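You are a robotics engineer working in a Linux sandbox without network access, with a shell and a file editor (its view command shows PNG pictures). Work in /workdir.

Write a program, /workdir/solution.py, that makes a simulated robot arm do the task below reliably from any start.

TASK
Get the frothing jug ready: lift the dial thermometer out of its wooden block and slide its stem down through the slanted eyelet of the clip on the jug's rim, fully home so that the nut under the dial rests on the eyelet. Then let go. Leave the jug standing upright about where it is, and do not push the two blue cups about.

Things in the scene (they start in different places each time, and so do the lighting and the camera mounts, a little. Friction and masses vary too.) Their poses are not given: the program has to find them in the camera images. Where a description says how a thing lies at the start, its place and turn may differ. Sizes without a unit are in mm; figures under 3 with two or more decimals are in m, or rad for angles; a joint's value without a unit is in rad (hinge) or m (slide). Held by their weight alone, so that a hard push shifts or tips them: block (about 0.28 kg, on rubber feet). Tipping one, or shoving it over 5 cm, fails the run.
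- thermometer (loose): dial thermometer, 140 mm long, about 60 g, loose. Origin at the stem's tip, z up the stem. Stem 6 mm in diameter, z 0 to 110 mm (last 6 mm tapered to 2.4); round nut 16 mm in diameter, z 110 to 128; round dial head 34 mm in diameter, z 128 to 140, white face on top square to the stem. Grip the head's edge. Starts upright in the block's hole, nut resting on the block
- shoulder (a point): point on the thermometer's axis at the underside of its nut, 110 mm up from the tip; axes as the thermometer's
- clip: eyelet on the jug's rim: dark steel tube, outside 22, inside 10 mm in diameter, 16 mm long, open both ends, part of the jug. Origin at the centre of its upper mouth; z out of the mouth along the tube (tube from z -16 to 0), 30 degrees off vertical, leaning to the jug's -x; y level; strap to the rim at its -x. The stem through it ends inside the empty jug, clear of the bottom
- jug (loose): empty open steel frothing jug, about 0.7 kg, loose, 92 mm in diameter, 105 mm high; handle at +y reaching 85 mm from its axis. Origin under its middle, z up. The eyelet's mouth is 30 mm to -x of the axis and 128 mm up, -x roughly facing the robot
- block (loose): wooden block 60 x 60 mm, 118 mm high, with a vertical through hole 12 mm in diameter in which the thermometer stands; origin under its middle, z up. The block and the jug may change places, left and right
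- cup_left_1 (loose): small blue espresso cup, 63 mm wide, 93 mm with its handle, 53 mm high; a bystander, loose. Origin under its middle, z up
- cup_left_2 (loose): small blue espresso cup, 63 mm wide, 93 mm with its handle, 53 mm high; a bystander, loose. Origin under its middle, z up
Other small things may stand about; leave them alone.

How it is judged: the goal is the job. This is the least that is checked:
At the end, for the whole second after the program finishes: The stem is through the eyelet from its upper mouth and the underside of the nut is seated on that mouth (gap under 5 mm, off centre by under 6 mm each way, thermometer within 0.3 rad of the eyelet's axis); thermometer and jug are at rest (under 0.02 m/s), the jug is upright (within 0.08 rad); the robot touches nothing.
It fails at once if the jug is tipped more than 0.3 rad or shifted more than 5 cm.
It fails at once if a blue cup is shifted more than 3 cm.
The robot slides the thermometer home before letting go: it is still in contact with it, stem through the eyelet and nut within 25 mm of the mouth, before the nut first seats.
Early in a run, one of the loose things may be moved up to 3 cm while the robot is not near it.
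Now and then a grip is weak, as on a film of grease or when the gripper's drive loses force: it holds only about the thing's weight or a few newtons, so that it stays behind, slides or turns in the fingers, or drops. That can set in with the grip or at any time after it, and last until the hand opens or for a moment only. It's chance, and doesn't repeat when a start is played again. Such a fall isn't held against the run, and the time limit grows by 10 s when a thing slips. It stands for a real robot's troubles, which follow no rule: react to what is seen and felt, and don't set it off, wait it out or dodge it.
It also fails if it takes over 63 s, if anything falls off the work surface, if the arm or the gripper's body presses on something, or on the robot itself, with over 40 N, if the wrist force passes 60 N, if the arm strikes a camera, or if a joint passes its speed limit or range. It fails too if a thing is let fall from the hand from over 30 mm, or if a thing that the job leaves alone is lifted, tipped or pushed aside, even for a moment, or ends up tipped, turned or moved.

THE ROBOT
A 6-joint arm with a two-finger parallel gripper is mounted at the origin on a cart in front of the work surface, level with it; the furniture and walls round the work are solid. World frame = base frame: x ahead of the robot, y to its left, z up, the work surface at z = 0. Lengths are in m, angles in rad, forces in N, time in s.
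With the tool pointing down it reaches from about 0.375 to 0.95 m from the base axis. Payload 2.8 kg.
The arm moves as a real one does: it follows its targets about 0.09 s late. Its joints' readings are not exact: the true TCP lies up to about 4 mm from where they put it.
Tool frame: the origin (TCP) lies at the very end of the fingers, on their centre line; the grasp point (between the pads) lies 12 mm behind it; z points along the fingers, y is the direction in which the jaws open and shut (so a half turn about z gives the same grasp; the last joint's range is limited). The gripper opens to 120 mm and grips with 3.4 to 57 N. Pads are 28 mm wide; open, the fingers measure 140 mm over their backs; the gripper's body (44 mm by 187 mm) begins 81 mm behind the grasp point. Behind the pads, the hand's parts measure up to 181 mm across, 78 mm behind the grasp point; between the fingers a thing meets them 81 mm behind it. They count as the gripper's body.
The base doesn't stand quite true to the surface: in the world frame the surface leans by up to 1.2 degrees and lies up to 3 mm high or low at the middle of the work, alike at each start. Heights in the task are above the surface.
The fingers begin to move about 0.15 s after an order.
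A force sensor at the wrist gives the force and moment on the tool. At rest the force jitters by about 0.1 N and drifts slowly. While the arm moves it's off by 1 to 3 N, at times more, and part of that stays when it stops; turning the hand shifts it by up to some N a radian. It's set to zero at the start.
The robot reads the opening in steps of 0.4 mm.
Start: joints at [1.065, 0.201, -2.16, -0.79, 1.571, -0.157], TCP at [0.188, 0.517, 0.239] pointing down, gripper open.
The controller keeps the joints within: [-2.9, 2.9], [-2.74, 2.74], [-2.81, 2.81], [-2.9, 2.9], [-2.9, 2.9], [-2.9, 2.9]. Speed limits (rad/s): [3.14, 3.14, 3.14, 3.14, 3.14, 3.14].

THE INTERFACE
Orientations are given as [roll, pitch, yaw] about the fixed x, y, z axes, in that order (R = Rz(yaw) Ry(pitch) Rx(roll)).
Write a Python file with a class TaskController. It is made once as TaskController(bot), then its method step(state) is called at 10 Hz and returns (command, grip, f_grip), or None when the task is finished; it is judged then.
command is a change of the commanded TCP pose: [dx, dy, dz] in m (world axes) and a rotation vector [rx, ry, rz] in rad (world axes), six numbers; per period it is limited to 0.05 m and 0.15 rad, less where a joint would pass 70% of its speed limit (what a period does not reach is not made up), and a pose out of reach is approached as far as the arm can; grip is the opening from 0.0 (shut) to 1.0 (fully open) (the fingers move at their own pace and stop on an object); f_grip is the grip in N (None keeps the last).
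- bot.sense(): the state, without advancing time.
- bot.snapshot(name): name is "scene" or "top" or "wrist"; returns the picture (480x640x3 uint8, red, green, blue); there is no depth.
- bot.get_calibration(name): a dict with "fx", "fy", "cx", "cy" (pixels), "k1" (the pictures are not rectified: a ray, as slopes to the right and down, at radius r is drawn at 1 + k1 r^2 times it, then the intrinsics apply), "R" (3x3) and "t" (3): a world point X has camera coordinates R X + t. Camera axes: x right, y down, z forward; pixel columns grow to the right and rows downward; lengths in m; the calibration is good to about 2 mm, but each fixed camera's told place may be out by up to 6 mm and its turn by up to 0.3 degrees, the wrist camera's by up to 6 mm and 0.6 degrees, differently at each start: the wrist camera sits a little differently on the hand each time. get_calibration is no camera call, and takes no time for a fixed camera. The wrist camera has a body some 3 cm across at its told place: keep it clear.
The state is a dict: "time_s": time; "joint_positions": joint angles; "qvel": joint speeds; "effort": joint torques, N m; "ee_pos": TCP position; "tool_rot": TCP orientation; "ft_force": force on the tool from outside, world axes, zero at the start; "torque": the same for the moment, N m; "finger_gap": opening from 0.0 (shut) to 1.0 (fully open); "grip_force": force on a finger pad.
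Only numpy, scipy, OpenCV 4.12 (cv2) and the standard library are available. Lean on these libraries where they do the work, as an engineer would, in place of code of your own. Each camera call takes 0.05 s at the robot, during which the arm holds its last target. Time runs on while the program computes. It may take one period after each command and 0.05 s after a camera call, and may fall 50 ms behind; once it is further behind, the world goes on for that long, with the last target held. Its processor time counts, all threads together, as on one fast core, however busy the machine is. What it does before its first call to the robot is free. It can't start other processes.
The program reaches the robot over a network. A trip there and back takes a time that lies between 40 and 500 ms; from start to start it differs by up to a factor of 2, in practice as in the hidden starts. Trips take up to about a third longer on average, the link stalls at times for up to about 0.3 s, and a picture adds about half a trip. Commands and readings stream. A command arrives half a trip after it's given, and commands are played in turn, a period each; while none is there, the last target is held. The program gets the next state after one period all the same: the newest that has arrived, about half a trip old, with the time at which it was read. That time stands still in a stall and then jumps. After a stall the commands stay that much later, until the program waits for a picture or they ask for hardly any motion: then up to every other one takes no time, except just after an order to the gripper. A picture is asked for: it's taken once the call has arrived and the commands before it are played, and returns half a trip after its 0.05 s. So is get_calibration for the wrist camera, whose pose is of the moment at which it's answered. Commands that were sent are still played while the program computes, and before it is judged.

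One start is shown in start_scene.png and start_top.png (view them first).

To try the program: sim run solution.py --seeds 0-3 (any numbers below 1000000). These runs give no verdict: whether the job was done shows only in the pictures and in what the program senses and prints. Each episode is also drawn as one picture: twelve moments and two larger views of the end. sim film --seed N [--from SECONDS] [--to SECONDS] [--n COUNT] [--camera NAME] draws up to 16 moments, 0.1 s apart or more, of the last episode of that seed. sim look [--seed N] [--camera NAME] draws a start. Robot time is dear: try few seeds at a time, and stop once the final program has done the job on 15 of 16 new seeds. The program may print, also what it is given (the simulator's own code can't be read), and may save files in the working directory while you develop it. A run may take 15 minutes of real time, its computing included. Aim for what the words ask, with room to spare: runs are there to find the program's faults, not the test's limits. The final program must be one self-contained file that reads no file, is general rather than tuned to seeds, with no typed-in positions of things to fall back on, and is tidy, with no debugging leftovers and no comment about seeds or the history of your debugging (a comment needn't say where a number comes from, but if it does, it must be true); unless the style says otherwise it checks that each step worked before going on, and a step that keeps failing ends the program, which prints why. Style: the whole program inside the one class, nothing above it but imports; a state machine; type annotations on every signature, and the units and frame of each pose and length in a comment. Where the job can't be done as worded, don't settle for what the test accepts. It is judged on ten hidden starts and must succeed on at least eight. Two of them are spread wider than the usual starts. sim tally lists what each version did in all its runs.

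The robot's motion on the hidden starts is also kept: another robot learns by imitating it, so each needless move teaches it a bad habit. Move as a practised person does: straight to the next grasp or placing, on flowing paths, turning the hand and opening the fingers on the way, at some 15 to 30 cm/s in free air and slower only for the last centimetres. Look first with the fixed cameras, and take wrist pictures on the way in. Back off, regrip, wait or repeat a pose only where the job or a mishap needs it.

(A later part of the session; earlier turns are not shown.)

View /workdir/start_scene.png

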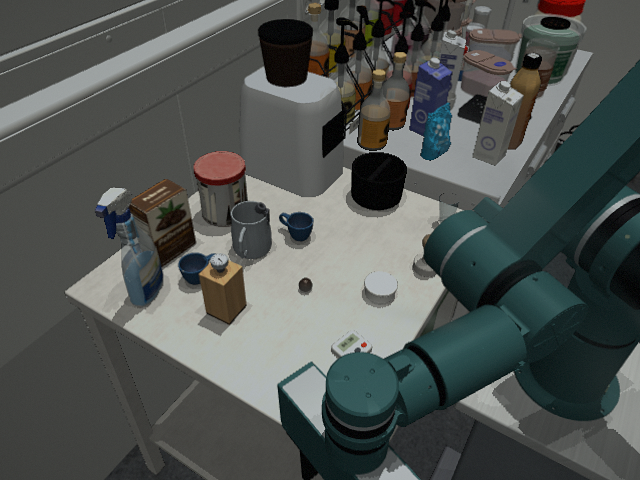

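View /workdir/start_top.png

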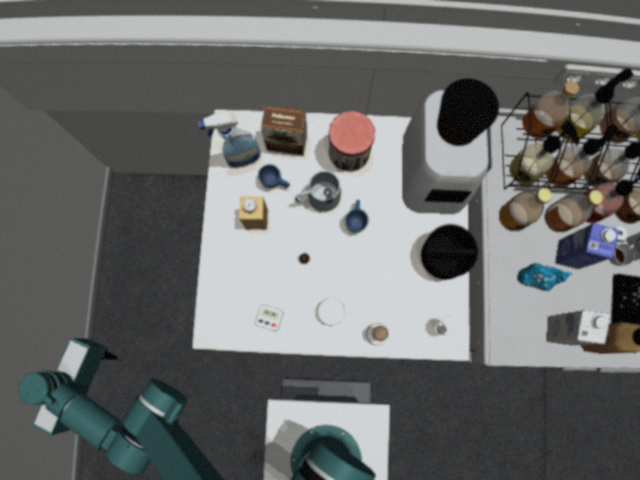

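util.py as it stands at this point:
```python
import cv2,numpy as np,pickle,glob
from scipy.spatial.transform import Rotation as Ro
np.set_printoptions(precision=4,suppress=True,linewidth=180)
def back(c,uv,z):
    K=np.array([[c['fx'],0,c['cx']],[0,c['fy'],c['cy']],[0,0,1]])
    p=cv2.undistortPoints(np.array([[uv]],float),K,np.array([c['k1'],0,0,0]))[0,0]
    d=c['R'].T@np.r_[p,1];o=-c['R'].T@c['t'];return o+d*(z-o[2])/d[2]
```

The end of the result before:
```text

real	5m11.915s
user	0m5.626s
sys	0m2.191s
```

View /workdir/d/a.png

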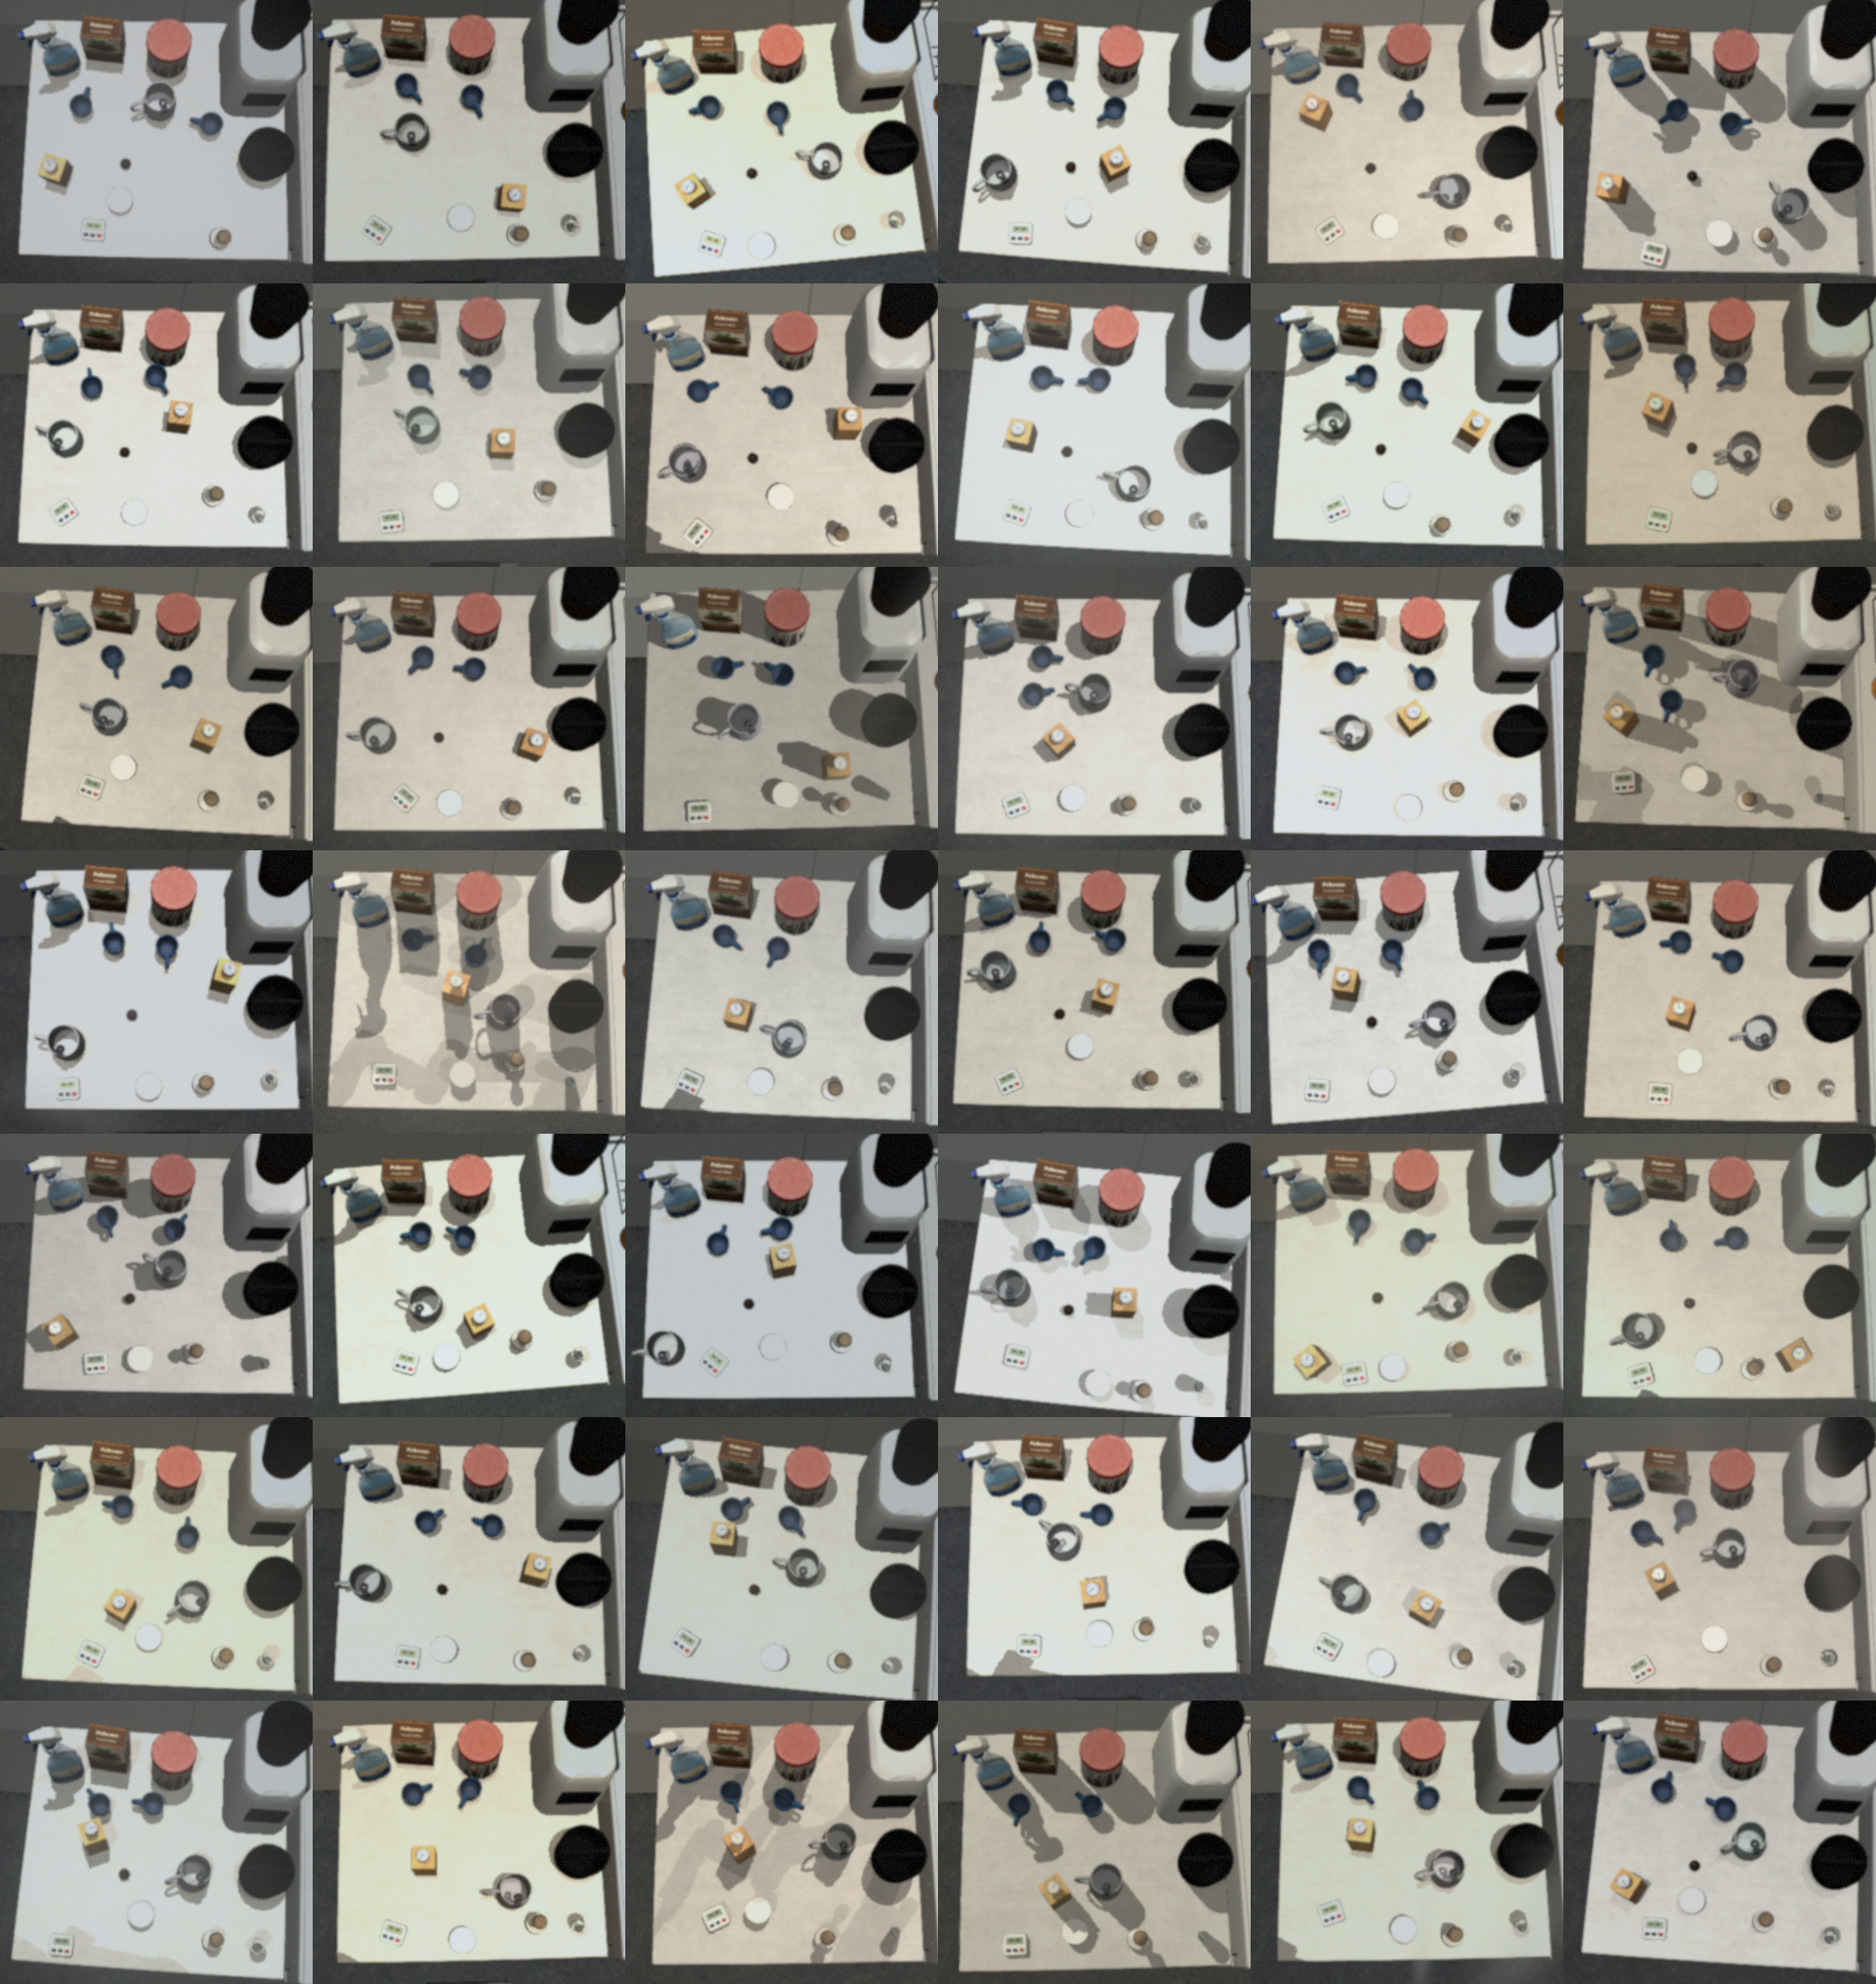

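```bash
cd /workdir; python3 -c "
from util import *
D=pickle.load(open(glob.glob('d/probe*')[0],'rb'))
L,P=pickle.load(open('d/ex1.pkl','rb'))
def pr(c,X):
    x=(np.array(X)@c['R'].T+c['t']);x=x[:,:2]/x[:,2:];x*=1+c['k1']*(x**2).sum(1,keepdims=True);return x*[c['fx'],c['fy']]+[c['cx'],c['cy']]
out=[]
for im,c,(x0,y0) in [(*D['top'],(280,40)),(*D['scene'],(150,0))]:
    im=cv2.resize(im[y0:y0+280,x0:x0+280,::-1],None,fx=3,fy=3,interpolation=cv2.INTER_CUBIC)
    for z,col in [(0,(0,255,0)),(.26,(0,0,255))]:
        B=[[.68,-.17,z],[.9,-.17,z],[.9,-.35,z],[.68,-.35,z]]
        cv2.polylines(im,[((pr(c,B)-[x0,y0])*3).astype(np.int32)],True,col)
    B=[[.8+.06*np.cos(t),-.27+.06*np.sin(t),.37] for t in np.arange(0,6.3,.3)]
    cv2.polylines(im,[((pr(c,B)-[x0,y0])*3).astype(np.int32)],True,(255,255,0))
    out.append(im)
cv2.imwrite('d/a.png',np.hstack(out))
print(back(P[8]['c'],(430,173),0),back(P[8]['c'],(520,173),0),back(P[8]['c'],(384,140),0))
ims=[cv2.imread(f'looks/scene_{i}.png')[100:420,30:470] for i in (24,14,32,21,20,25,45,44,35,34,6,11)]
cv2.imwrite('d/b.png',np.vstack([np.hstack(ims[i:i+4]) for i in range(0,12,4)]))
"
```

View /workdir/d/a.png

View /workdir/d/b.png

```text
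[ 0.6677 -0.2389  0.    ] [ 0.6675 -0.338   0.    ] [ 0.7081 -0.1895  0.    ]
```

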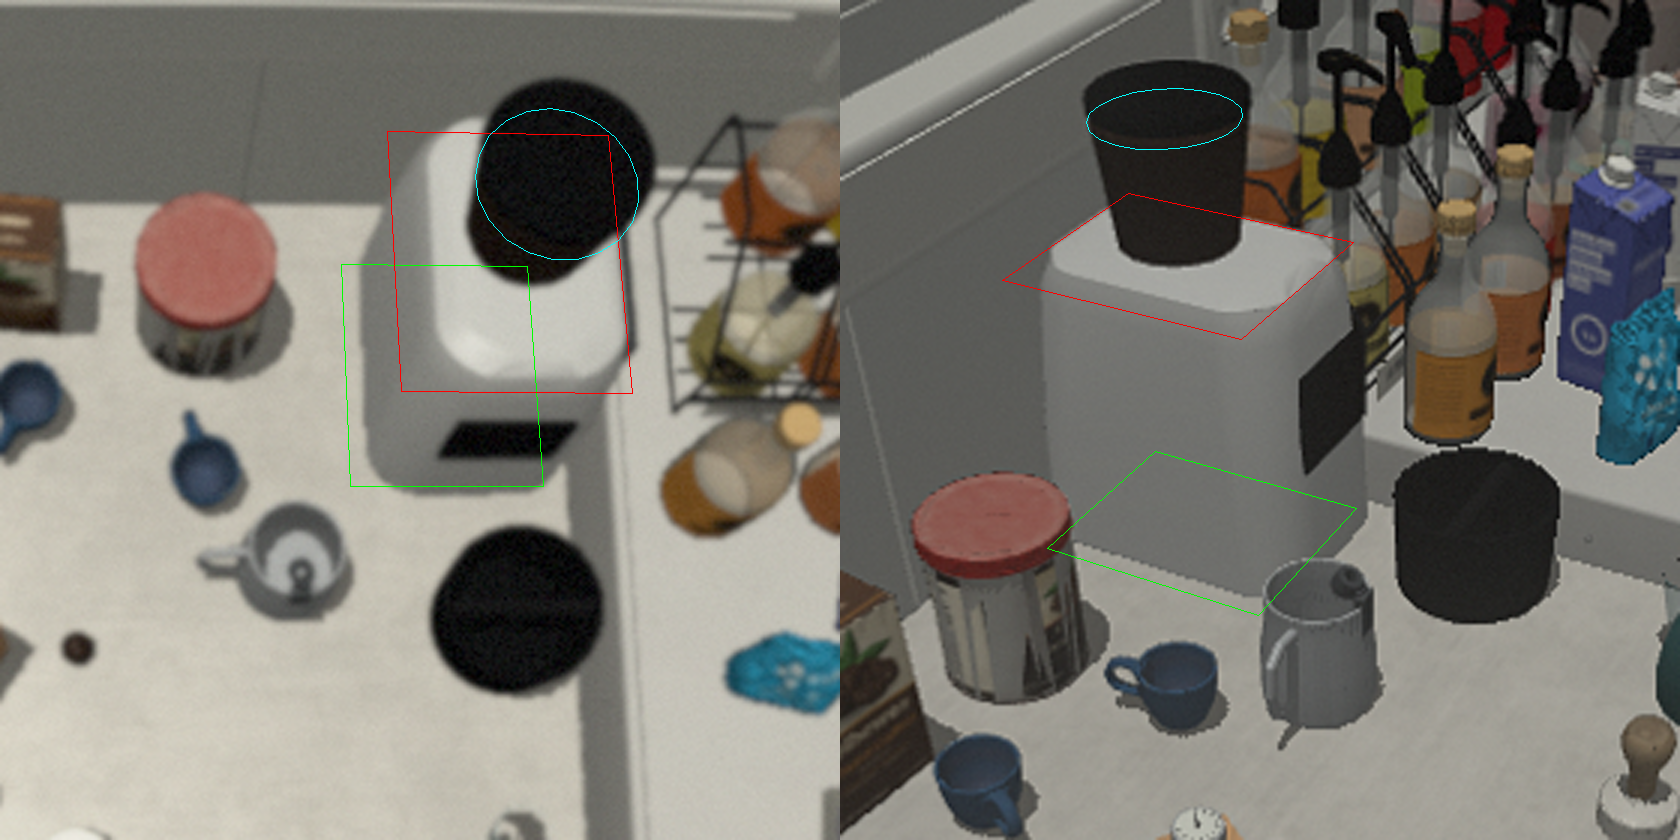

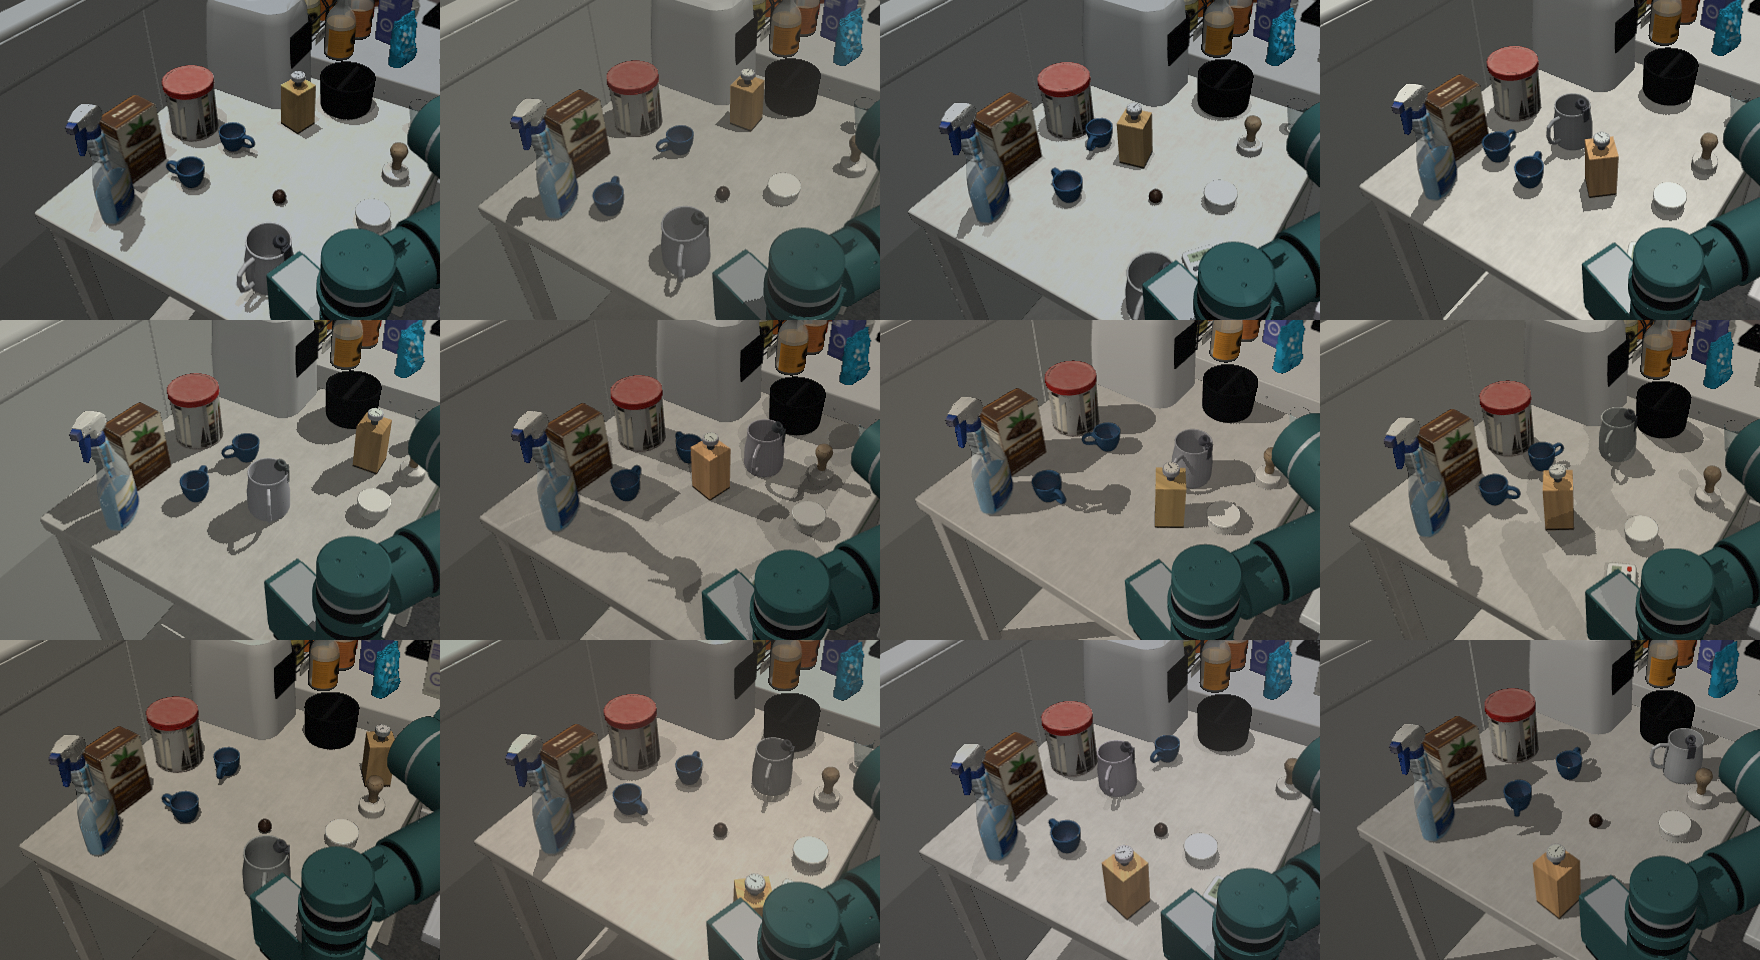

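```bash
cd /workdir; cat >> util.py <<'E'
def pr(c,X):
    x=(np.array(X)@c['R'].T+c['t']);x=x[:,:2]/x[:,2:];x=x*(1+c['k1']*(x**2).sum(1,keepdims=True));return x*[c['fx'],c['fy']]+[c['cx'],c['cy']]
def toolcam(p):
    s=p['s2'];R=Ro.from_euler('xyz',s['tool_rot']).as_matrix();c=dict(p['c']);c['t']=c['t']+c['R']@s['ee_pos'];c['R']=c['R']@R;return c
E
cat > m1.py <<'E'
from util import *
L,P=pickle.load(open('d/ex1.pkl','rb'))
out=[]
for i,g in [(3,.12),(5,.072),(11,.0334)]:
    c=toolcam(P[i]);im=cv2.convertScaleAbs(np.sqrt(P[i]['im'][...,::-1]/255.)*300)
    im=cv2.resize(im[270:,:],None,fx=3,fy=3,interpolation=cv2.INTER_NEAREST)
    for sg in(-1,1):
        for B in ([[.014,sg*g/2,-.06],[.014,sg*g/2,0],[-.014,sg*g/2,0],[-.014,sg*g/2,-.06]],[[.014,sg*g/2,0],[.014,sg*(g/2+.01),0],[.014,sg*(g/2+.01),-.06]]):
            cv2.polylines(im,[((pr(c,B)-[0,270]+.5)*3).astype(np.int32)],False,(0,0,255))
    out.append(im)
cv2.imwrite('d/a.png',np.vstack(out))
E
python3 m1.py
```

View /workdir/d/a.png

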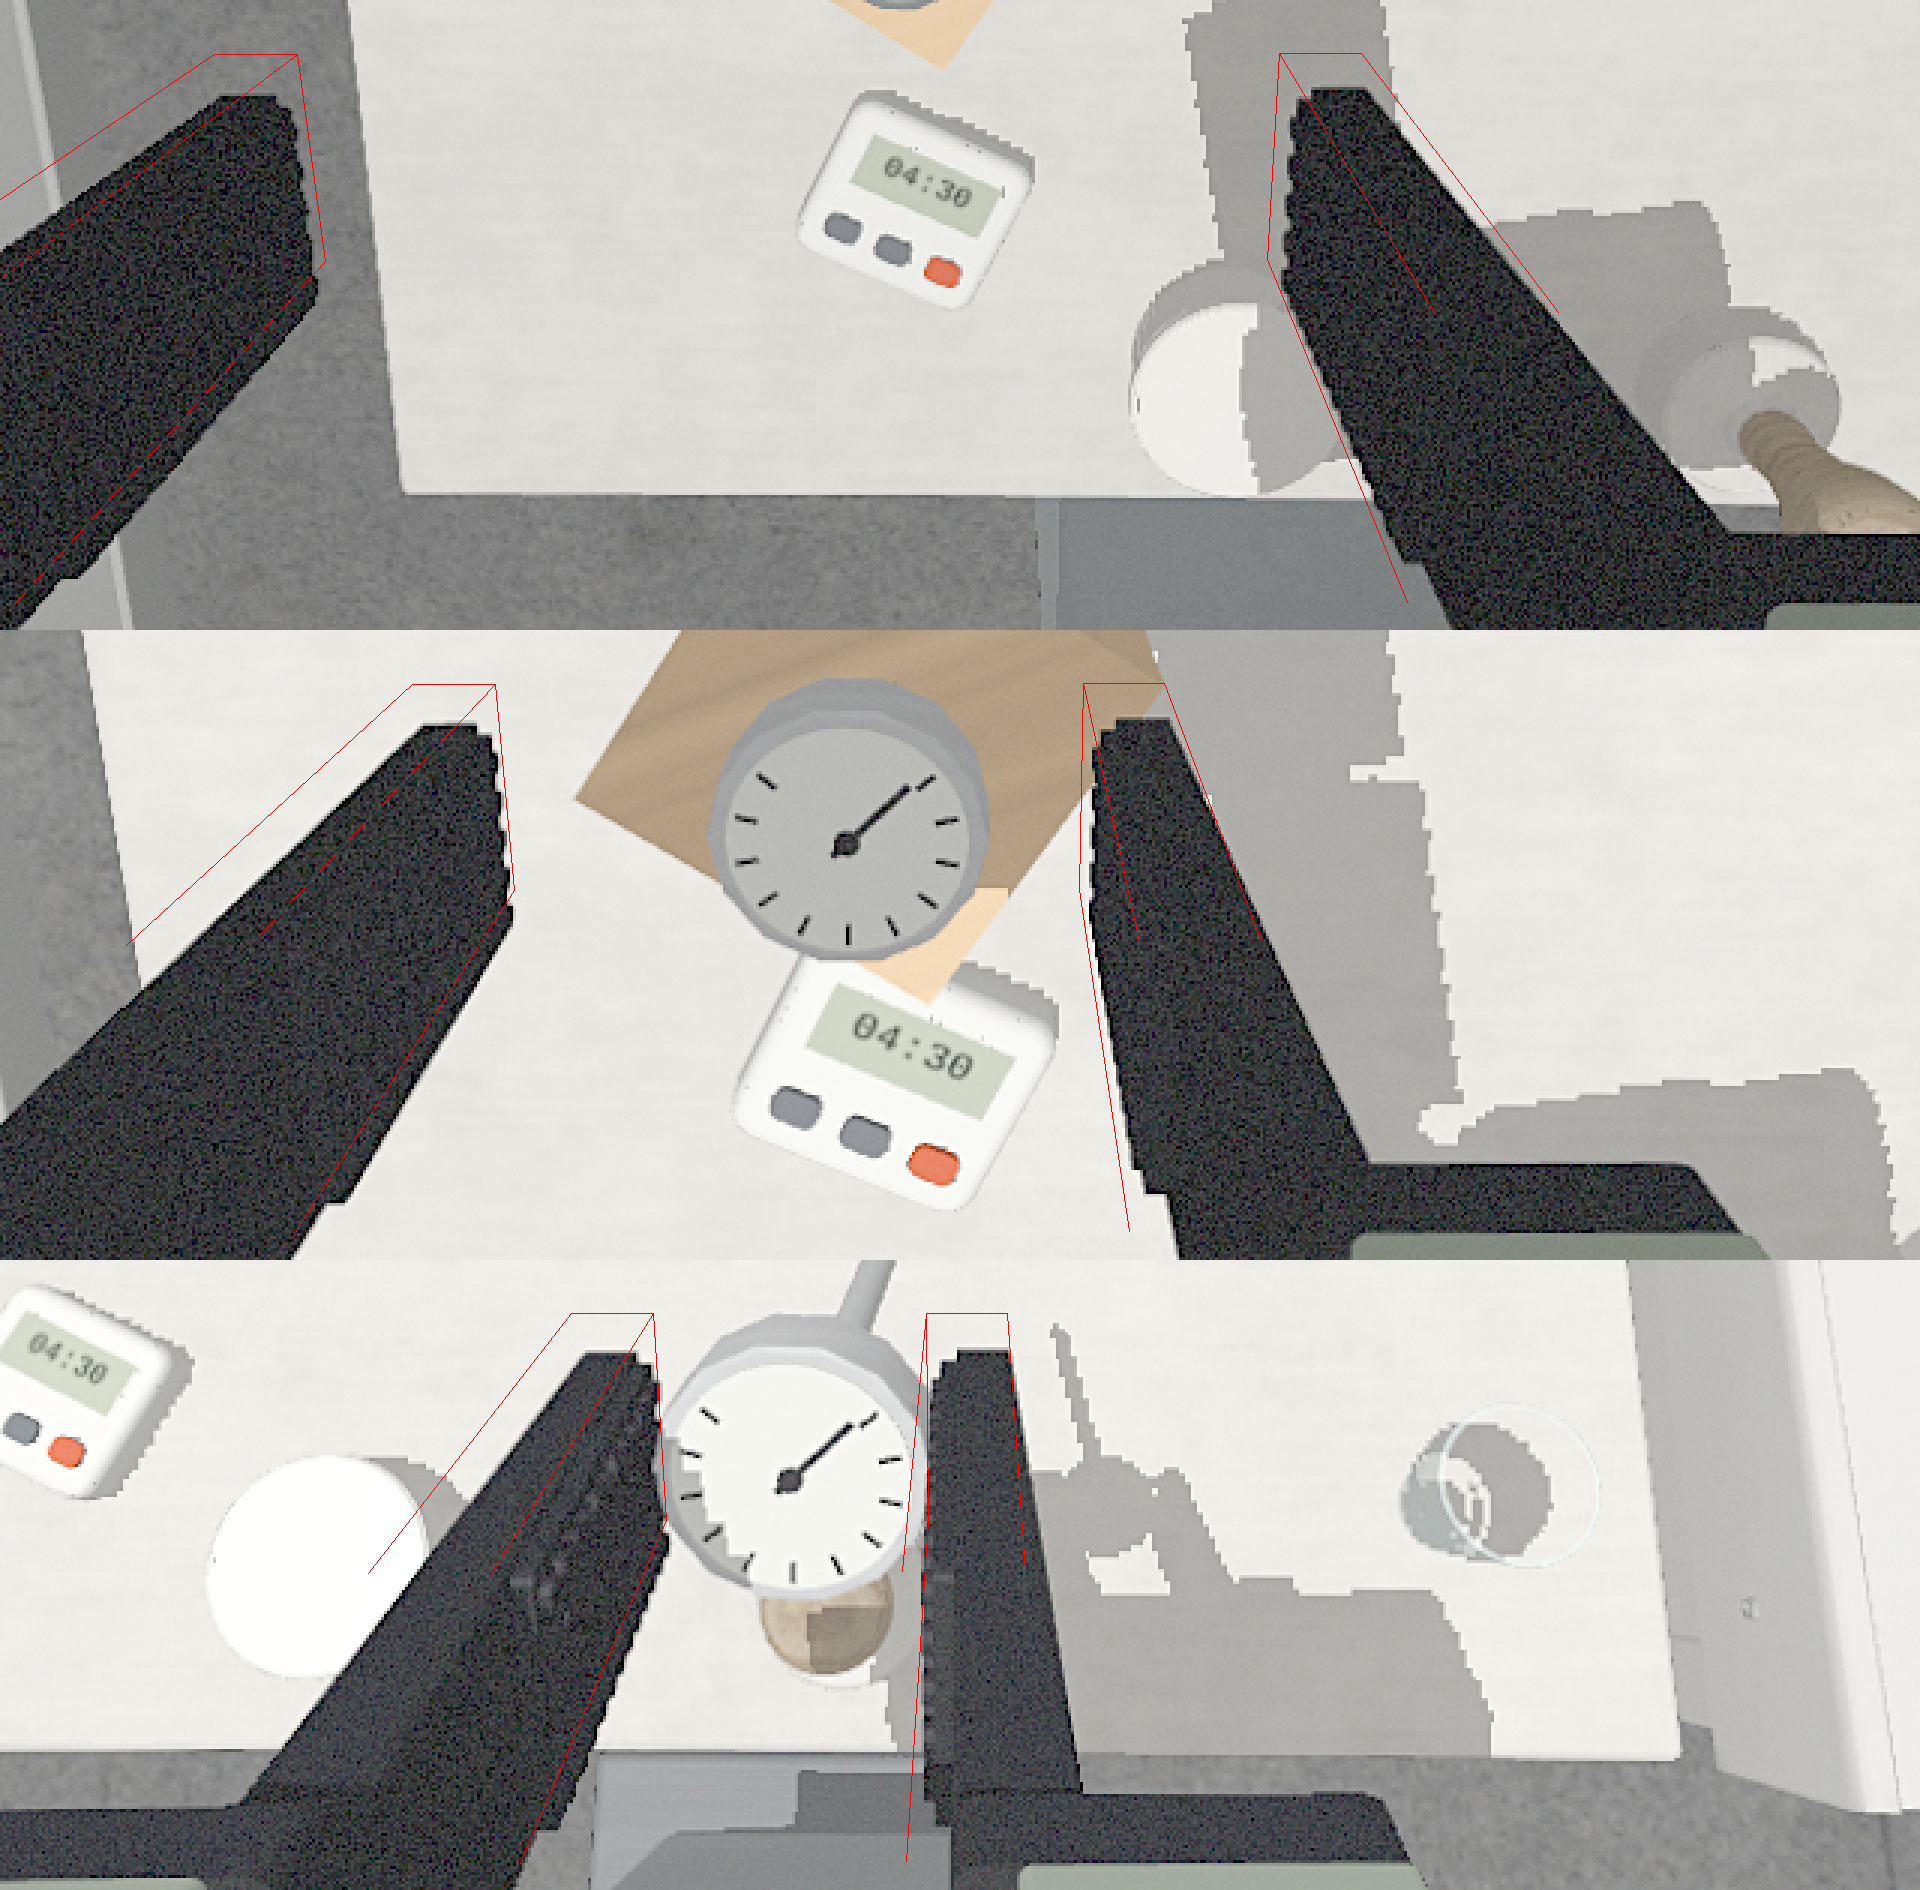

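```bash
cd /workdir; cat >> util.py <<'E'
def ik(p,R):
    d1,a2,a3,d4,d5,d6=0.3299,0.4193,0.369,0.0862,0.1999,0.2401
    w=p-d6*R[:,2];q1=np.arctan2(w[1],w[0])-np.arcsin(d4/np.hypot(w[0],w[1]))
    R1=Ro.from_euler('z',q1).as_matrix()
    M=R1.T@R;z=M[:,2]
    q5=np.arccos(-z[1]);pitch=np.arctan2(-z[2],z[0])
    R5=Ro.from_euler('YZY',[pitch,q5-np.pi/2,np.pi/2]).as_matrix();N=R5.T@M;q6=np.arctan2(-N[1,0],-N[0,0])
    v=R1.T@w-[d5*np.sin(pitch),0,d1+d5*np.cos(pitch)]
    q3=-np.arccos((v[0]**2+v[2]**2-a2*a2-a3*a3)/(2*a2*a3))
    q2=np.arctan2(v[0],v[2])-np.arctan2(a3*np.sin(-q3),a2+a3*np.cos(q3))
    return np.array([q1,q2,q3,pitch-q2+q3,q5,q6])
E
cat > m2.py <<'E'
from util import *
L,P=pickle.load(open('d/ex1.pkl','rb'))
s=L[50][0];print(ik(s['ee_pos'],Ro.from_euler('xyz',s['tool_rot']).as_matrix()),s['joint_positions'])
p0=np.array([0.1878, 0.5171, 0.2385]);R0=Ro.from_euler('xyz',[np.pi,0,1.222]).as_matrix()
dp=p0-L[0][1];dR=L[0][2].T@R0
for i,(s,p,R,g) in enumerate(L[:122]):
    if i>28:
        # the rotation offset is carried along in the tool frame
        q=ik(p+dp,R@dR)
        print(i,'%.2f'%s['time_s'],((s['joint_positions']-q)*1e3).round(1)[:4],s['qvel'].round(2)[:4],((s['ee_pos']-p-dp)*1e3).round(1))
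E
python3 m2.py
```

```text
[ 0.1959  0.3214 -2.2197 -0.988   1.5652  0.1963] [ 0.1959  0.3213 -2.22   -0.9882  1.5652  0.1963]
29 3.27 [ 59.5 -35.1 -46.8 -19. ] [-0.32  0.12  0.17  0.05] [-28.1  25.7  -0. ]
30 3.38 [ 46.2 -30.6 -40.3 -16. ] [-0.26  0.14  0.19  0.08] [-22.8  20.4   0.2]
31 3.48 [ 32.5 -22.1 -29.2 -11.3] [-0.21  0.13  0.17  0.06] [-16.1  14.6   0.1]
32 3.58 [ 18.2 -12.7 -17.3  -6.9] [-0.15  0.1   0.12  0.04] [-9.2  8.3 -0.1]
33 3.67 [ 6.4 -5.1 -7.3 -3.4] [-0.09  0.06  0.08  0.03] [-3.5  3.  -0.1]
34 3.97 [-0.3 -0.3 -0.7 -0.5] [ 0.  0.  0. -0.] [-0.1 -0.1 -0. ]
35 4.08 [-0.2 -0.2 -0.4 -0.3] [-0.  0.  0.  0.] [-0.  -0.1  0. ]
36 4.17 [-0.2 -0.1 -0.3 -0.2] [-0.  0.  0.  0.] [ 0.  -0.1  0. ]
37 4.28 [-0.2 -0.1 -0.2 -0.2] [-0.  0.  0.  0.] [ 0.1 -0.1  0. ]
38 4.38 [-0.2 -4.2  2.8  7. ] [0. 0. 0. 0.] [ 0.1 -0.1  2.2]
39 4.68 [ -0.2 -15.6  10.8  26.4] [ 0.  0.  0. -0.] [ 0.1 -0.1  8.3]
40 4.78 [ -0.2 -30.7  22.1  54.9] [ 0.    0.05 -0.    0.  ] [ 0.  -0.1 16.1]
41 4.88 [ -0.3 -44.   34.   76.4] [-0.01  0.11 -0.04 -0.26] [ 2.2  0.3 24.5]
42 4.98 [ -0.8 -54.   36.   87. ] [-0.01  0.19 -0.16 -0.28] [ 2.4  0.1 28.4]
43 5.08 [ -0.9 -59.3  33.2  93.3] [-0.    0.22 -0.13 -0.35] [ 1.  -0.2 28.3]
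44 5.18 [ -0.9 -60.3  30.8  91.7] [-0.    0.25 -0.13 -0.37] [ 1.2 -0.2 27.9]
45 5.28 [ -0.9 -55.6  26.2  83. ] [-0.    0.26 -0.12 -0.38] [ 1.2 -0.3 24.8]
46 5.38 [ -1.  -46.8  21.1  69.5] [-0.    0.25 -0.1  -0.35] [ 1.1 -0.3 20.3]
47 5.48 [ -1.  -27.1  13.3  42.7] [ 0.    0.21 -0.07 -0.29] [ 1.  -0.3 11.7]
48 5.58 [ -1.  -13.2   7.4  22.7] [ 0.    0.14 -0.06 -0.2 ] [ 0.7 -0.4  5.7]
49 5.89 [ -1.  -12.3   4.7  16.6] [ 0.    0.   -0.01 -0.01] [ 0.7 -0.4  5.3]
50 5.99 [ -1.  -25.2   7.7  30.8] [-0.    0.04 -0.01 -0.06] [ 0.9 -0.3 10.6]
51 6.09 [ -1.  -35.1   9.8  43. ] [-0.    0.1  -0.04 -0.12] [ 0.8 -0.3 14.3]
52 6.19 [ -1.  -41.5  10.4  51. ] [-0.    0.15 -0.04 -0.17] [ 0.5 -0.4 16.3]
53 6.29 [ -1.  -44.4  10.1  54.2] [-0.    0.18 -0.04 -0.21] [ 0.4 -0.4 17.1]
54 6.39 [ -1.  -43.8   8.9  53. ] [ 0.    0.19 -0.04 -0.23] [ 0.3 -0.5 16.5]
55 6.49 [ -1.  -39.5   7.3  47.3] [-0.    0.19 -0.04 -0.23] [ 0.2 -0.5 14.6]
56 6.59 [ -1.  -31.3   5.3  37.2] [ 0.    0.18 -0.03 -0.21] [ 0.2 -0.5 11.4]
57 6.69 [ -1.  -19.1   3.1  22.9] [ 0.    0.14 -0.02 -0.17] [ 0.2 -0.5  6.9]
58 6.79 [-1.  -7.1  1.2  9.2] [ 0.    0.1  -0.01 -0.11] [ 0.1 -0.5  2.5]
59 7.10 [-1.   0.1  0.2 -0.3] [ 0.  0. -0.  0.] [ 0.4 -0.5  0.1]
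60 7.20 [-1.   0.   0.3 -0.4] [0. 0. 0. 0.] [ 0.5 -0.4  0.2]
61 7.30 [-1.   0.1  0.2 -0.3] [-0. -0.  0. -0.] [ 0.4 -0.4  0.1]
62 7.40 [-1.3 -0.1  0.5 -0.7] [0.   0.   0.01 0.01] [ 0.8 -1.   0.4]
63 7.50 [-1.3 -0.   0.4 -0.6] [ 0.    0.01  0.01 -0.  ] [ 0.8 -1.1  0.3]
64 7.60 [-1.2 -0.1  0.4 -0.6] [-0.  0.  0.  0.] [ 0.8 -1.   0.3]
65 7.70 [-1.2 -0.1  0.4 -0.6] [0. 0. 0. 0.] [ 0.8 -1.   0.3]
66 7.80 [-1.2 -0.1  0.4 -0.6] [ 0.  0.  0. -0.] [ 0.8 -1.   0.3]
67 7.90 [-1.2 -0.1  0.2 -0.8] [-0.   -0.   -0.01 -0.01] [ 0.7 -1.1  0.3]
68 8.00 [-1.2 -0.2 -0.2 -0.9] [-0.  0. -0. -0.] [ 0.6 -1.2  0.3]
69 8.10 [-1.2 -0.2 -0.2 -0.9] [-0.  0. -0. -0.] [ 0.6 -1.1  0.3]
70 8.20 [ -1.2   7.9  -1.3 -10.1] [-0. -0. -0.  0.] [ 0.6 -1.1 -2.7]
71 8.50 [ -1.2  29.9  -4.8 -35.7] [0. 0. 0. 0.] [  0.6  -1.2 -10.8]
72 8.59 [ -1.2  62.6 -11.  -74.4] [-0.   -0.01  0.    0.05] [  0.5  -1.2 -23. ]
73 8.70 [ -0.8  88.2 -21.9 -98.4] [-0.   -0.23  0.    0.3 ] [ -3.6  -1.3 -36.3]
74 8.79 [  -1.1  103.6  -33.4 -125.1] [ 0.01 -0.34  0.04  0.37] [ -4.6  -1.8 -44.1]
75 8.90 [  -1.2  106.9  -41.7 -136.7] [ 0.01 -0.4   0.1   0.48] [ -4.7  -1.9 -47.5]
76 9.00 [  -1.1  105.6  -49.1 -143.5] [ 0.   -0.43  0.13  0.56] [ -4.5  -1.6 -49.3]
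77 9.10 [  -1.    98.   -54.4 -141.6] [-0.   -0.43  0.16  0.59] [ -4.4  -1.5 -48.8]
78 9.20 [  -1.    85.4  -56.2 -131.4] [-0.   -0.41  0.18  0.59] [ -4.2  -1.4 -45.7]
79 9.30 [  -1.    69.4  -53.5 -113.2] [-0.   -0.36  0.19  0.55] [ -4.   -1.4 -40.1]
80 9.40 [ -1.   50.8 -45.7 -87.2] [-0.   -0.3   0.18  0.48] [ -3.8  -1.5 -31.9]
81 9.50 [ -1.   30.1 -32.5 -53.8] [-0.   -0.22  0.16  0.37] [ -3.7  -1.5 -21.3]
82 9.60 [  2.4  15.5 -13.  -16.5] [-0.   -0.14  0.12  0.26] [ -3.2   0.6 -11.4]
83 9.90 [12.7 13.  19.3 24.9] [-0.   -0.    0.01 -0.01] [ 0.1  7.4 -2.5]
84 10.00 [28.3 24.4 45.  54.8] [ 0.   -0.04  0.   -0.  ] [ 1.5 16.8 -2.1]
85 10.10 [45.7 33.7 72.5 81.4] [-0.1  -0.1  -0.16 -0.24] [ 4.8 27.4  1. ]
86 10.20 [ 58.5  40.8  87.1 102.5] [-0.17 -0.13 -0.3  -0.31] [ 5.3 34.  -0.2]
87 10.30 [ 70.7  45.   98.9 122.7] [-0.22 -0.17 -0.34 -0.4 ] [ 6.  39.1 -1.1]
88 10.40 [ 83.6  45.6 108.6 140.2] [-0.27 -0.19 -0.4  -0.48] [ 7.2 44.  -0.9]
89 10.50 [ 96.3  42.9 114.  155.4] [-0.32 -0.2  -0.44 -0.56] [ 8.  47.8 -1. ]
90 10.60 [108.3  37.  115.7 167.4] [-0.38 -0.19 -0.46 -0.63] [ 8.7 50.1 -1. ]
91 10.70 [119.3  28.3 113.8 176.3] [-0.43 -0.17 -0.47 -0.68] [ 9.1 51.3 -0.9]
92 10.80 [128.7  17.3 108.9 181.3] [-0.48 -0.14 -0.47 -0.71] [ 9.4 52.1 -0.8]
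93 10.89 [140.    5.9 104.9 188.4] [-0.52 -0.1  -0.45 -0.74] [ 9.8 53.6 -0.8]
94 11.00 [139.5  -7.3  91.4 178.6] [-0.55 -0.04 -0.42 -0.74] [ 9.4 50.4 -0.6]
95 11.10 [139.4 -18.6  80.2 170.2] [-0.57  0.   -0.38 -0.73] [ 9.1 48.  -0.4]
96 11.20 [134.8 -31.5  68.1 157.4] [-0.58 -0.   -0.32 -0.7 ] [ 8.7 44.5  1.6]
97 11.30 [125.4 -41.1  56.4 139.5] [-0.56  0.09 -0.28 -0.64] [ 8.4 39.9  4. ]
98 11.40 [111.1 -43.3  44.6 119.1] [-0.52  0.12 -0.22 -0.58] [ 7.3 34.3  4.2]
99 11.50 [ 92.  -41.   33.9  95.6] [-0.47  0.14 -0.17 -0.5 ] [ 6.3 27.7  4.4]
100 11.60 [ 68.6 -34.8  24.2  69.7] [-0.39  0.13 -0.13 -0.4 ] [ 5.  20.   4.7]
101 11.70 [ 41.2 -25.4  15.4  42. ] [-0.3   0.11 -0.09 -0.29] [ 3.6 11.3  5. ]
102 11.80 [ 16.  -21.3   7.7  24.1] [-0.2   0.11 -0.06 -0.19] [1.6 4.1 5.6]
103 12.24 [ -3.  -25.5  -0.2  25.1] [ 0.    0.01 -0.   -0.02] [-2.  -0.1  4.5]
104 12.34 [ -6.5 -48.   -1.7  46.4] [ 0.    0.08 -0.   -0.08] [-4.1 -0.3  8.3]
105 12.44 [-10.7 -66.4  -4.   63.3] [ 0.    0.19 -0.   -0.18] [-6.1 -0.9 11.2]
106 12.54 [-15.  -77.1  -7.   73.2] [ 0.02  0.28  0.   -0.26] [-7.9 -1.8 12.4]
107 12.64 [-15.6 -80.7 -10.6  76. ] [ 0.04  0.33  0.   -0.31] [-9.  -1.  12.3]
108 12.74 [-15.1 -77.6 -14.5  72.3] [ 0.04  0.35  0.   -0.32] [-10.   -0.4  10.7]
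109 12.84 [-13.9 -68.  -15.5  63. ] [ 0.04  0.34  0.04 -0.32] [-9.7 -0.2  8.7]
110 12.94 [-11.9 -52.3 -14.   48.5] [ 0.04  0.31  0.04 -0.27] [-8.2 -0.2  6.2]
111 13.04 [ -8.5 -30.9  -9.9  29.6] [ 0.04  0.24  0.06 -0.22] [-5.6 -0.4  2.9]
112 13.14 [-1.8 -5.8  1.  11.4] [ 0.03  0.16  0.04 -0.14] [-0.4 -0.4 -0. ]
113 13.43 [10.1 21.4 21.  -2. ] [-0.  0. -0. -0.] [ 8.3 -0.1 -2.2]
114 13.54 [22.9 46.5 44.8 -6.2] [-0. -0. -0.  0.] [17.8 -0.1 -4.3]
115 13.64 [ 38.1  72.3  66.8 -15. ] [-0.07 -0.17 -0.18  0.01] [27.1  0.2 -5.7]
116 13.74 [ 49.   94.2  77.8 -31. ] [-0.14 -0.28 -0.26  0.  ] [32.6  0.6 -6.3]
117 13.84 [ 58.6 118.2  85.2 -53.4] [-0.19 -0.36 -0.31  0.1 ] [36.9  0.1 -6.2]
118 13.94 [ 69.  148.4  88.7 -83.7] [-0.23 -0.46 -0.34  0.17] [40.  -0.2 -6.8]
119 14.04 [  79.2  185.4   86.5 -126.1] [-0.26 -0.6  -0.35  0.36] [41.8 -0.3 -7.2]
120 14.14 [  91.5  222.6   88.2 -161. ] [-0.27 -0.86 -0.17  0.8 ] [44.5 -1.1 -6.6]
121 14.23 [ 108.3  262.6   99.5 -189.9] [-0.26 -1.1  -0.02  1.18] [50.2 -3.3 -3.2]
```

```bash
cd /workdir; cat > m3.py <<'E'
from util import *
from scipy.optimize import minimize_scalar
L,P=pickle.load(open('d/ex1.pkl','rb'))
p0=np.array([0.1878, 0.5171, 0.2385]);R0=Ro.from_euler('xyz',[np.pi,0,1.222]).as_matrix()
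dp=p0-L[0][1];dR=L[0][2].T@R0
Q=np.array([ik(p+dp,R@dR) for s,p,R,g in L[:118]]);M=np.array([l[0]['joint_positions'] for l in L[:118]]);V=np.array([l[0]['qvel'] for l in L[:118]])
I=np.array([i for i in range(12,118) if L[i][0]['time_s']-L[i-3][0]['time_s']<.35])
for j in range(6):
    def f(lag,ret=False):
        e=M[I,j]-np.interp(I-lag,np.arange(118),Q[:,j]);A=np.c_[np.tanh(V[I,j]/.02),np.ones(len(I))]
        x=np.linalg.lstsq(A,e,rcond=None)[0];r=e-A@x
        return (x*1e3,r.std()*1e3) if ret else r.std()
    r=minimize_scalar(f,bounds=(1,4),method='bounded');print(j,r.x,f(r.x,True))
for i in list(range(40,60))+list(range(70,84))+list(range(103,114)):
    e=np.array([M[i,j]-np.interp(i-2.42,np.arange(118),Q[:,j]) for j in range(6)]);print(i,(e*1e3).round(1),V[i].round(2),L[i][0]['effort'].round(1))
E
python3 m3.py
```

```text
0 2.3974934672438146 (array([-2.6094, -1.2877]), np.float64(1.6540004783977027))
1 2.3517657615401437 (array([-2.7826, -0.9341]), np.float64(3.8040595652705713))
2 2.473416483555377 (array([-3.6585, -2.4651]), np.float64(2.262823169872137))
3 2.402345101676597 (array([-3.8613, -1.313 ]), np.float64(2.382362783646951))
4 2.4421160178721477 (array([-2.4066,  0.2096]), np.float64(1.2086254593260828))
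5 2.410293623639319 (array([-0.664 , -0.3656]), np.float64(0.6459778638081095))
40 [-0.2 -0.   1.8  3.9 -0.  -0.5] [ 0.    0.05 -0.    0.   -0.   -0.  ] [-11.4  -0.7  15.9  -6.3  -0.9   0.7]
41 [-0.3  0.4  6.7  4.7  0.  -0.5] [-0.01  0.11 -0.04 -0.26 -0.01 -0.  ] [-11.7  -1.    4.8  -7.1  -1.    0.7]
42 [-0.8  0.6  5.5  1.8 -0.  -0.4] [-0.01  0.19 -0.16 -0.28 -0.    0.  ] [-9.6 -0.5  6.  -7.1 -0.9  0.7]
43 [-0.9  1.4  2.8  2.3  0.  -0.4] [-0.    0.22 -0.13 -0.35 -0.    0.  ] [-9.8 -2.8  7.5 -7.3 -0.9  0.7]
44 [-0.9  1.6  3.2  2.2  0.  -0.5] [-0.    0.25 -0.13 -0.37  0.   -0.  ] [-9.7 -3.6  6.5 -7.1 -0.9  0.7]
45 [-0.9  1.8  3.3  2.7  0.  -0.5] [-0.    0.26 -0.12 -0.38  0.   -0.  ] [-9.7 -5.6  6.5 -7.1 -0.9  0.7]
46 [-1.  -0.1  4.3  6.   0.  -0.5] [-0.    0.25 -0.1  -0.35  0.    0.  ] [-9.7 -7.5  6.4 -7.1 -0.9  0.7]
47 [-1.   2.2  3.5  3.6  0.1 -0.5] [ 0.    0.21 -0.07 -0.29  0.   -0.  ] [ -9.5 -10.7   5.9  -7.1  -1.    0.7]
48 [-1.   1.9  2.6  2.8  0.1 -0.5] [ 0.    0.14 -0.06 -0.2   0.    0.  ] [ -8.9 -13.3   6.2  -6.9  -0.9   0.7]
49 [-1.   2.7  0.2 -2.9 -0.  -0.4] [ 0.    0.   -0.01 -0.01  0.    0.  ] [-7.2 -9.7  4.8 -7.  -1.   0.7]
50 [-1.  -0.6  0.7 -0.8  0.  -0.4] [-0.    0.04 -0.01 -0.06 -0.   -0.  ] [-6.6 -4.3  4.4 -6.9 -1.   0.7]
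51 [-1.  -0.3  0.4 -1.1  0.  -0.4] [-0.    0.1  -0.04 -0.12 -0.    0.  ] [-6.1 -4.7  4.3 -7.  -1.   0.6]
52 [-1.   0.3  0.1 -1.1  0.  -0.5] [-0.    0.15 -0.04 -0.17 -0.   -0.  ] [-5.6 -5.8  4.4 -7.1 -1.   0.7]
53 [-1.   0.9 -0.  -1.1  0.  -0.5] [-0.    0.18 -0.04 -0.21 -0.    0.  ] [-5.1 -6.9  4.2 -7.1 -1.   0.7]
54 [-1.   1.2 -0.  -1.   0.  -0.5] [ 0.    0.19 -0.04 -0.23 -0.    0.  ] [-4.5 -8.   4.1 -7.  -1.   0.6]
55 [-1.   1.4  0.  -0.9  0.  -0.5] [-0.    0.19 -0.04 -0.23 -0.    0.  ] [-4.  -9.4  3.9 -7.  -1.   0.6]
56 [-1.   1.4  0.  -0.7  0.  -0.5] [ 0.    0.18 -0.03 -0.21 -0.   -0.  ] [ -3.4 -10.9   3.7  -7.   -0.9   0.6]
57 [-1.   1.2  0.1 -0.4  0.1 -0.4] [ 0.    0.14 -0.02 -0.17  0.   -0.  ] [ -2.8 -12.6   3.5  -6.9  -1.    0.6]
58 [-1.   0.9  0.1 -0.   0.1 -0.5] [ 0.    0.1  -0.01 -0.11  0.   -0.  ] [ -2.3 -14.4   3.5  -6.8  -1.    0.6]
59 [-1.   1.7 -0.  -2.1  0.  -0.5] [ 0.  0. -0.  0. -0. -0.] [ -0.5 -13.4   2.8  -6.8  -1.    0.6]
70 [-1.2 -0.2 -0.2 -0.9 -2.5 -0.4] [-0. -0. -0.  0. -0.  0.] [  7.4 -13.7   2.2  -5.2  -0.6   0.5]
71 [-1.2 -0.2 -0.2 -0.9 -2.5 -0.4] [0. 0. 0. 0. 0. 0.] [  9.8 -20.7   2.5  -3.9  -0.6   0.5]
72 [-1.2  4.4 -0.8 -6.  -2.5 -0.5] [-0.   -0.01  0.    0.05 -0.   -0.  ] [ 10.5 -54.2   5.2   0.5  -0.3   0.5]
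73 [-0.8  6.5 -4.6  0.5 -0.8 -0.5] [-0.   -0.23  0.    0.3   0.03  0.  ] [ 11.4 -59.6  15.   -1.1   0.1   0.5]
74 [-1.1  7.  -8.2 -3.3 -1.2 -0.5] [ 0.01 -0.34  0.04  0.37  0.02 -0.  ] [ 11.5 -52.   21.3  -0.4   0.1   0.5]
75 [-1.2  3.6 -8.4 -0.1 -1.3 -0.5] [ 0.01 -0.4   0.1   0.48  0.01  0.  ] [ 11.5 -51.4  21.5  -0.5   0.1   0.5]
76 [-1.1  3.2 -8.5 -0.5 -0.6 -0.5] [ 0.   -0.43  0.13  0.56 -0.   -0.  ] [ 11.4 -48.6  22.2  -0.4   0.1   0.5]
77 [-1.   2.9 -8.8 -0.9 -0.3 -0.5] [-0.   -0.43  0.16  0.59 -0.    0.  ] [ 11.5 -45.8  22.9  -0.5   0.1   0.5]
78 [-1.   2.5 -9.1 -1.3 -0.3 -0.5] [-0.   -0.41  0.18  0.59 -0.   -0.  ] [ 11.4 -43.   23.4  -0.6   0.1   0.5]
79 [-1.   2.2 -9.3 -1.8 -0.4 -0.5] [-0.   -0.36  0.19  0.55 -0.   -0.  ] [ 11.4 -40.5  23.8  -0.6   0.1   0.5]
80 [-1.   1.9 -9.6 -2.3 -1.  -0.4] [-0.   -0.3   0.18  0.48 -0.   -0.  ] [ 11.4 -38.2  23.9  -0.8   0.1   0.5]
81 [-1.   1.7 -9.9 -2.8 -0.9 -0.4] [-0.   -0.22  0.16  0.37 -0.    0.  ] [ 11.5 -36.4  23.8  -0.9   0.1   0.5]
82 [-1.   1.5 -9.9 -3.1 -0.9 -0.5] [-0.   -0.14  0.12  0.26 -0.01  0.  ] [ 11.6 -34.8  24.5  -1.1   0.2   0.5]
83 [-0.3 -0.9 -1.5  3.5 -0.8 -0.5] [-0.   -0.    0.01 -0.01  0.    0.  ] [  8.5 -42.3  24.9  -1.5   0.6   0.3]
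103 [-2.5  0.8  0.1 -2.5  1.8 -2.5] [ 0.    0.01 -0.   -0.02 -0.    0.  ] [-9.7  6.3  3.  -7.3  1.3 -0.7]
104 [-0.2  0.2  0.7 -0.8 -0.  -0.7] [ 0.    0.08 -0.   -0.08 -0.   -0.  ] [-6.4 10.3  3.2 -7.4  1.2 -0.5]
105 [-2.   0.8  0.3 -1.5  0.8 -2.3] [ 0.    0.19 -0.   -0.18  0.    0.  ] [ 2.3 10.7  4.7 -7.4  0.7  0.4]
106 [-4.9  1.6 -0.8 -1.5  2.  -2.3] [ 0.02  0.28  0.   -0.26 -0.01  0.04] [12.2  8.7  8.  -7.4 -0.2  0.8]
107 [-5.   2.3 -2.6 -1.4  3.7 -1.9] [ 0.04  0.33  0.   -0.31 -0.04  0.04] [10.3  6.4 12.8 -7.4 -0.7  0.8]
108 [-4.8  2.6 -5.3 -1.   3.5 -1.9] [ 0.04  0.35  0.   -0.32 -0.02  0.04] [10.3  4.2 18.4 -7.4 -0.7  0.8]
109 [-4.8  2.8 -6.1 -0.5  3.5 -2. ] [ 0.04  0.34  0.04 -0.32 -0.02  0.04] [10.3  1.5 16.8 -7.3 -0.7  0.8]
110 [-4.8  3.  -5.8 -0.2  3.5 -2. ] [ 0.04  0.31  0.04 -0.27 -0.02  0.04] [10.2 -1.1 16.1 -7.2 -0.7  0.8]
111 [-4.2  2.9 -4.5  0.2  2.5 -1.5] [ 0.04  0.24  0.06 -0.22 -0.02  0.03] [10.3 -4.3 16.  -7.2 -0.7  0.8]
112 [-2.9  2.2 -2.3  0.3  1.8 -1.2] [ 0.03  0.16  0.04 -0.14 -0.01  0.02] [ 9.9 -6.6 15.1 -7.  -0.7  0.8]
113 [-0.3  3.1  0.2 -2.2  0.5 -0.3] [-0.  0. -0. -0. -0. -0.] [ 9.6 -8.7 14.4 -7.1 -0.7  0.7]
```

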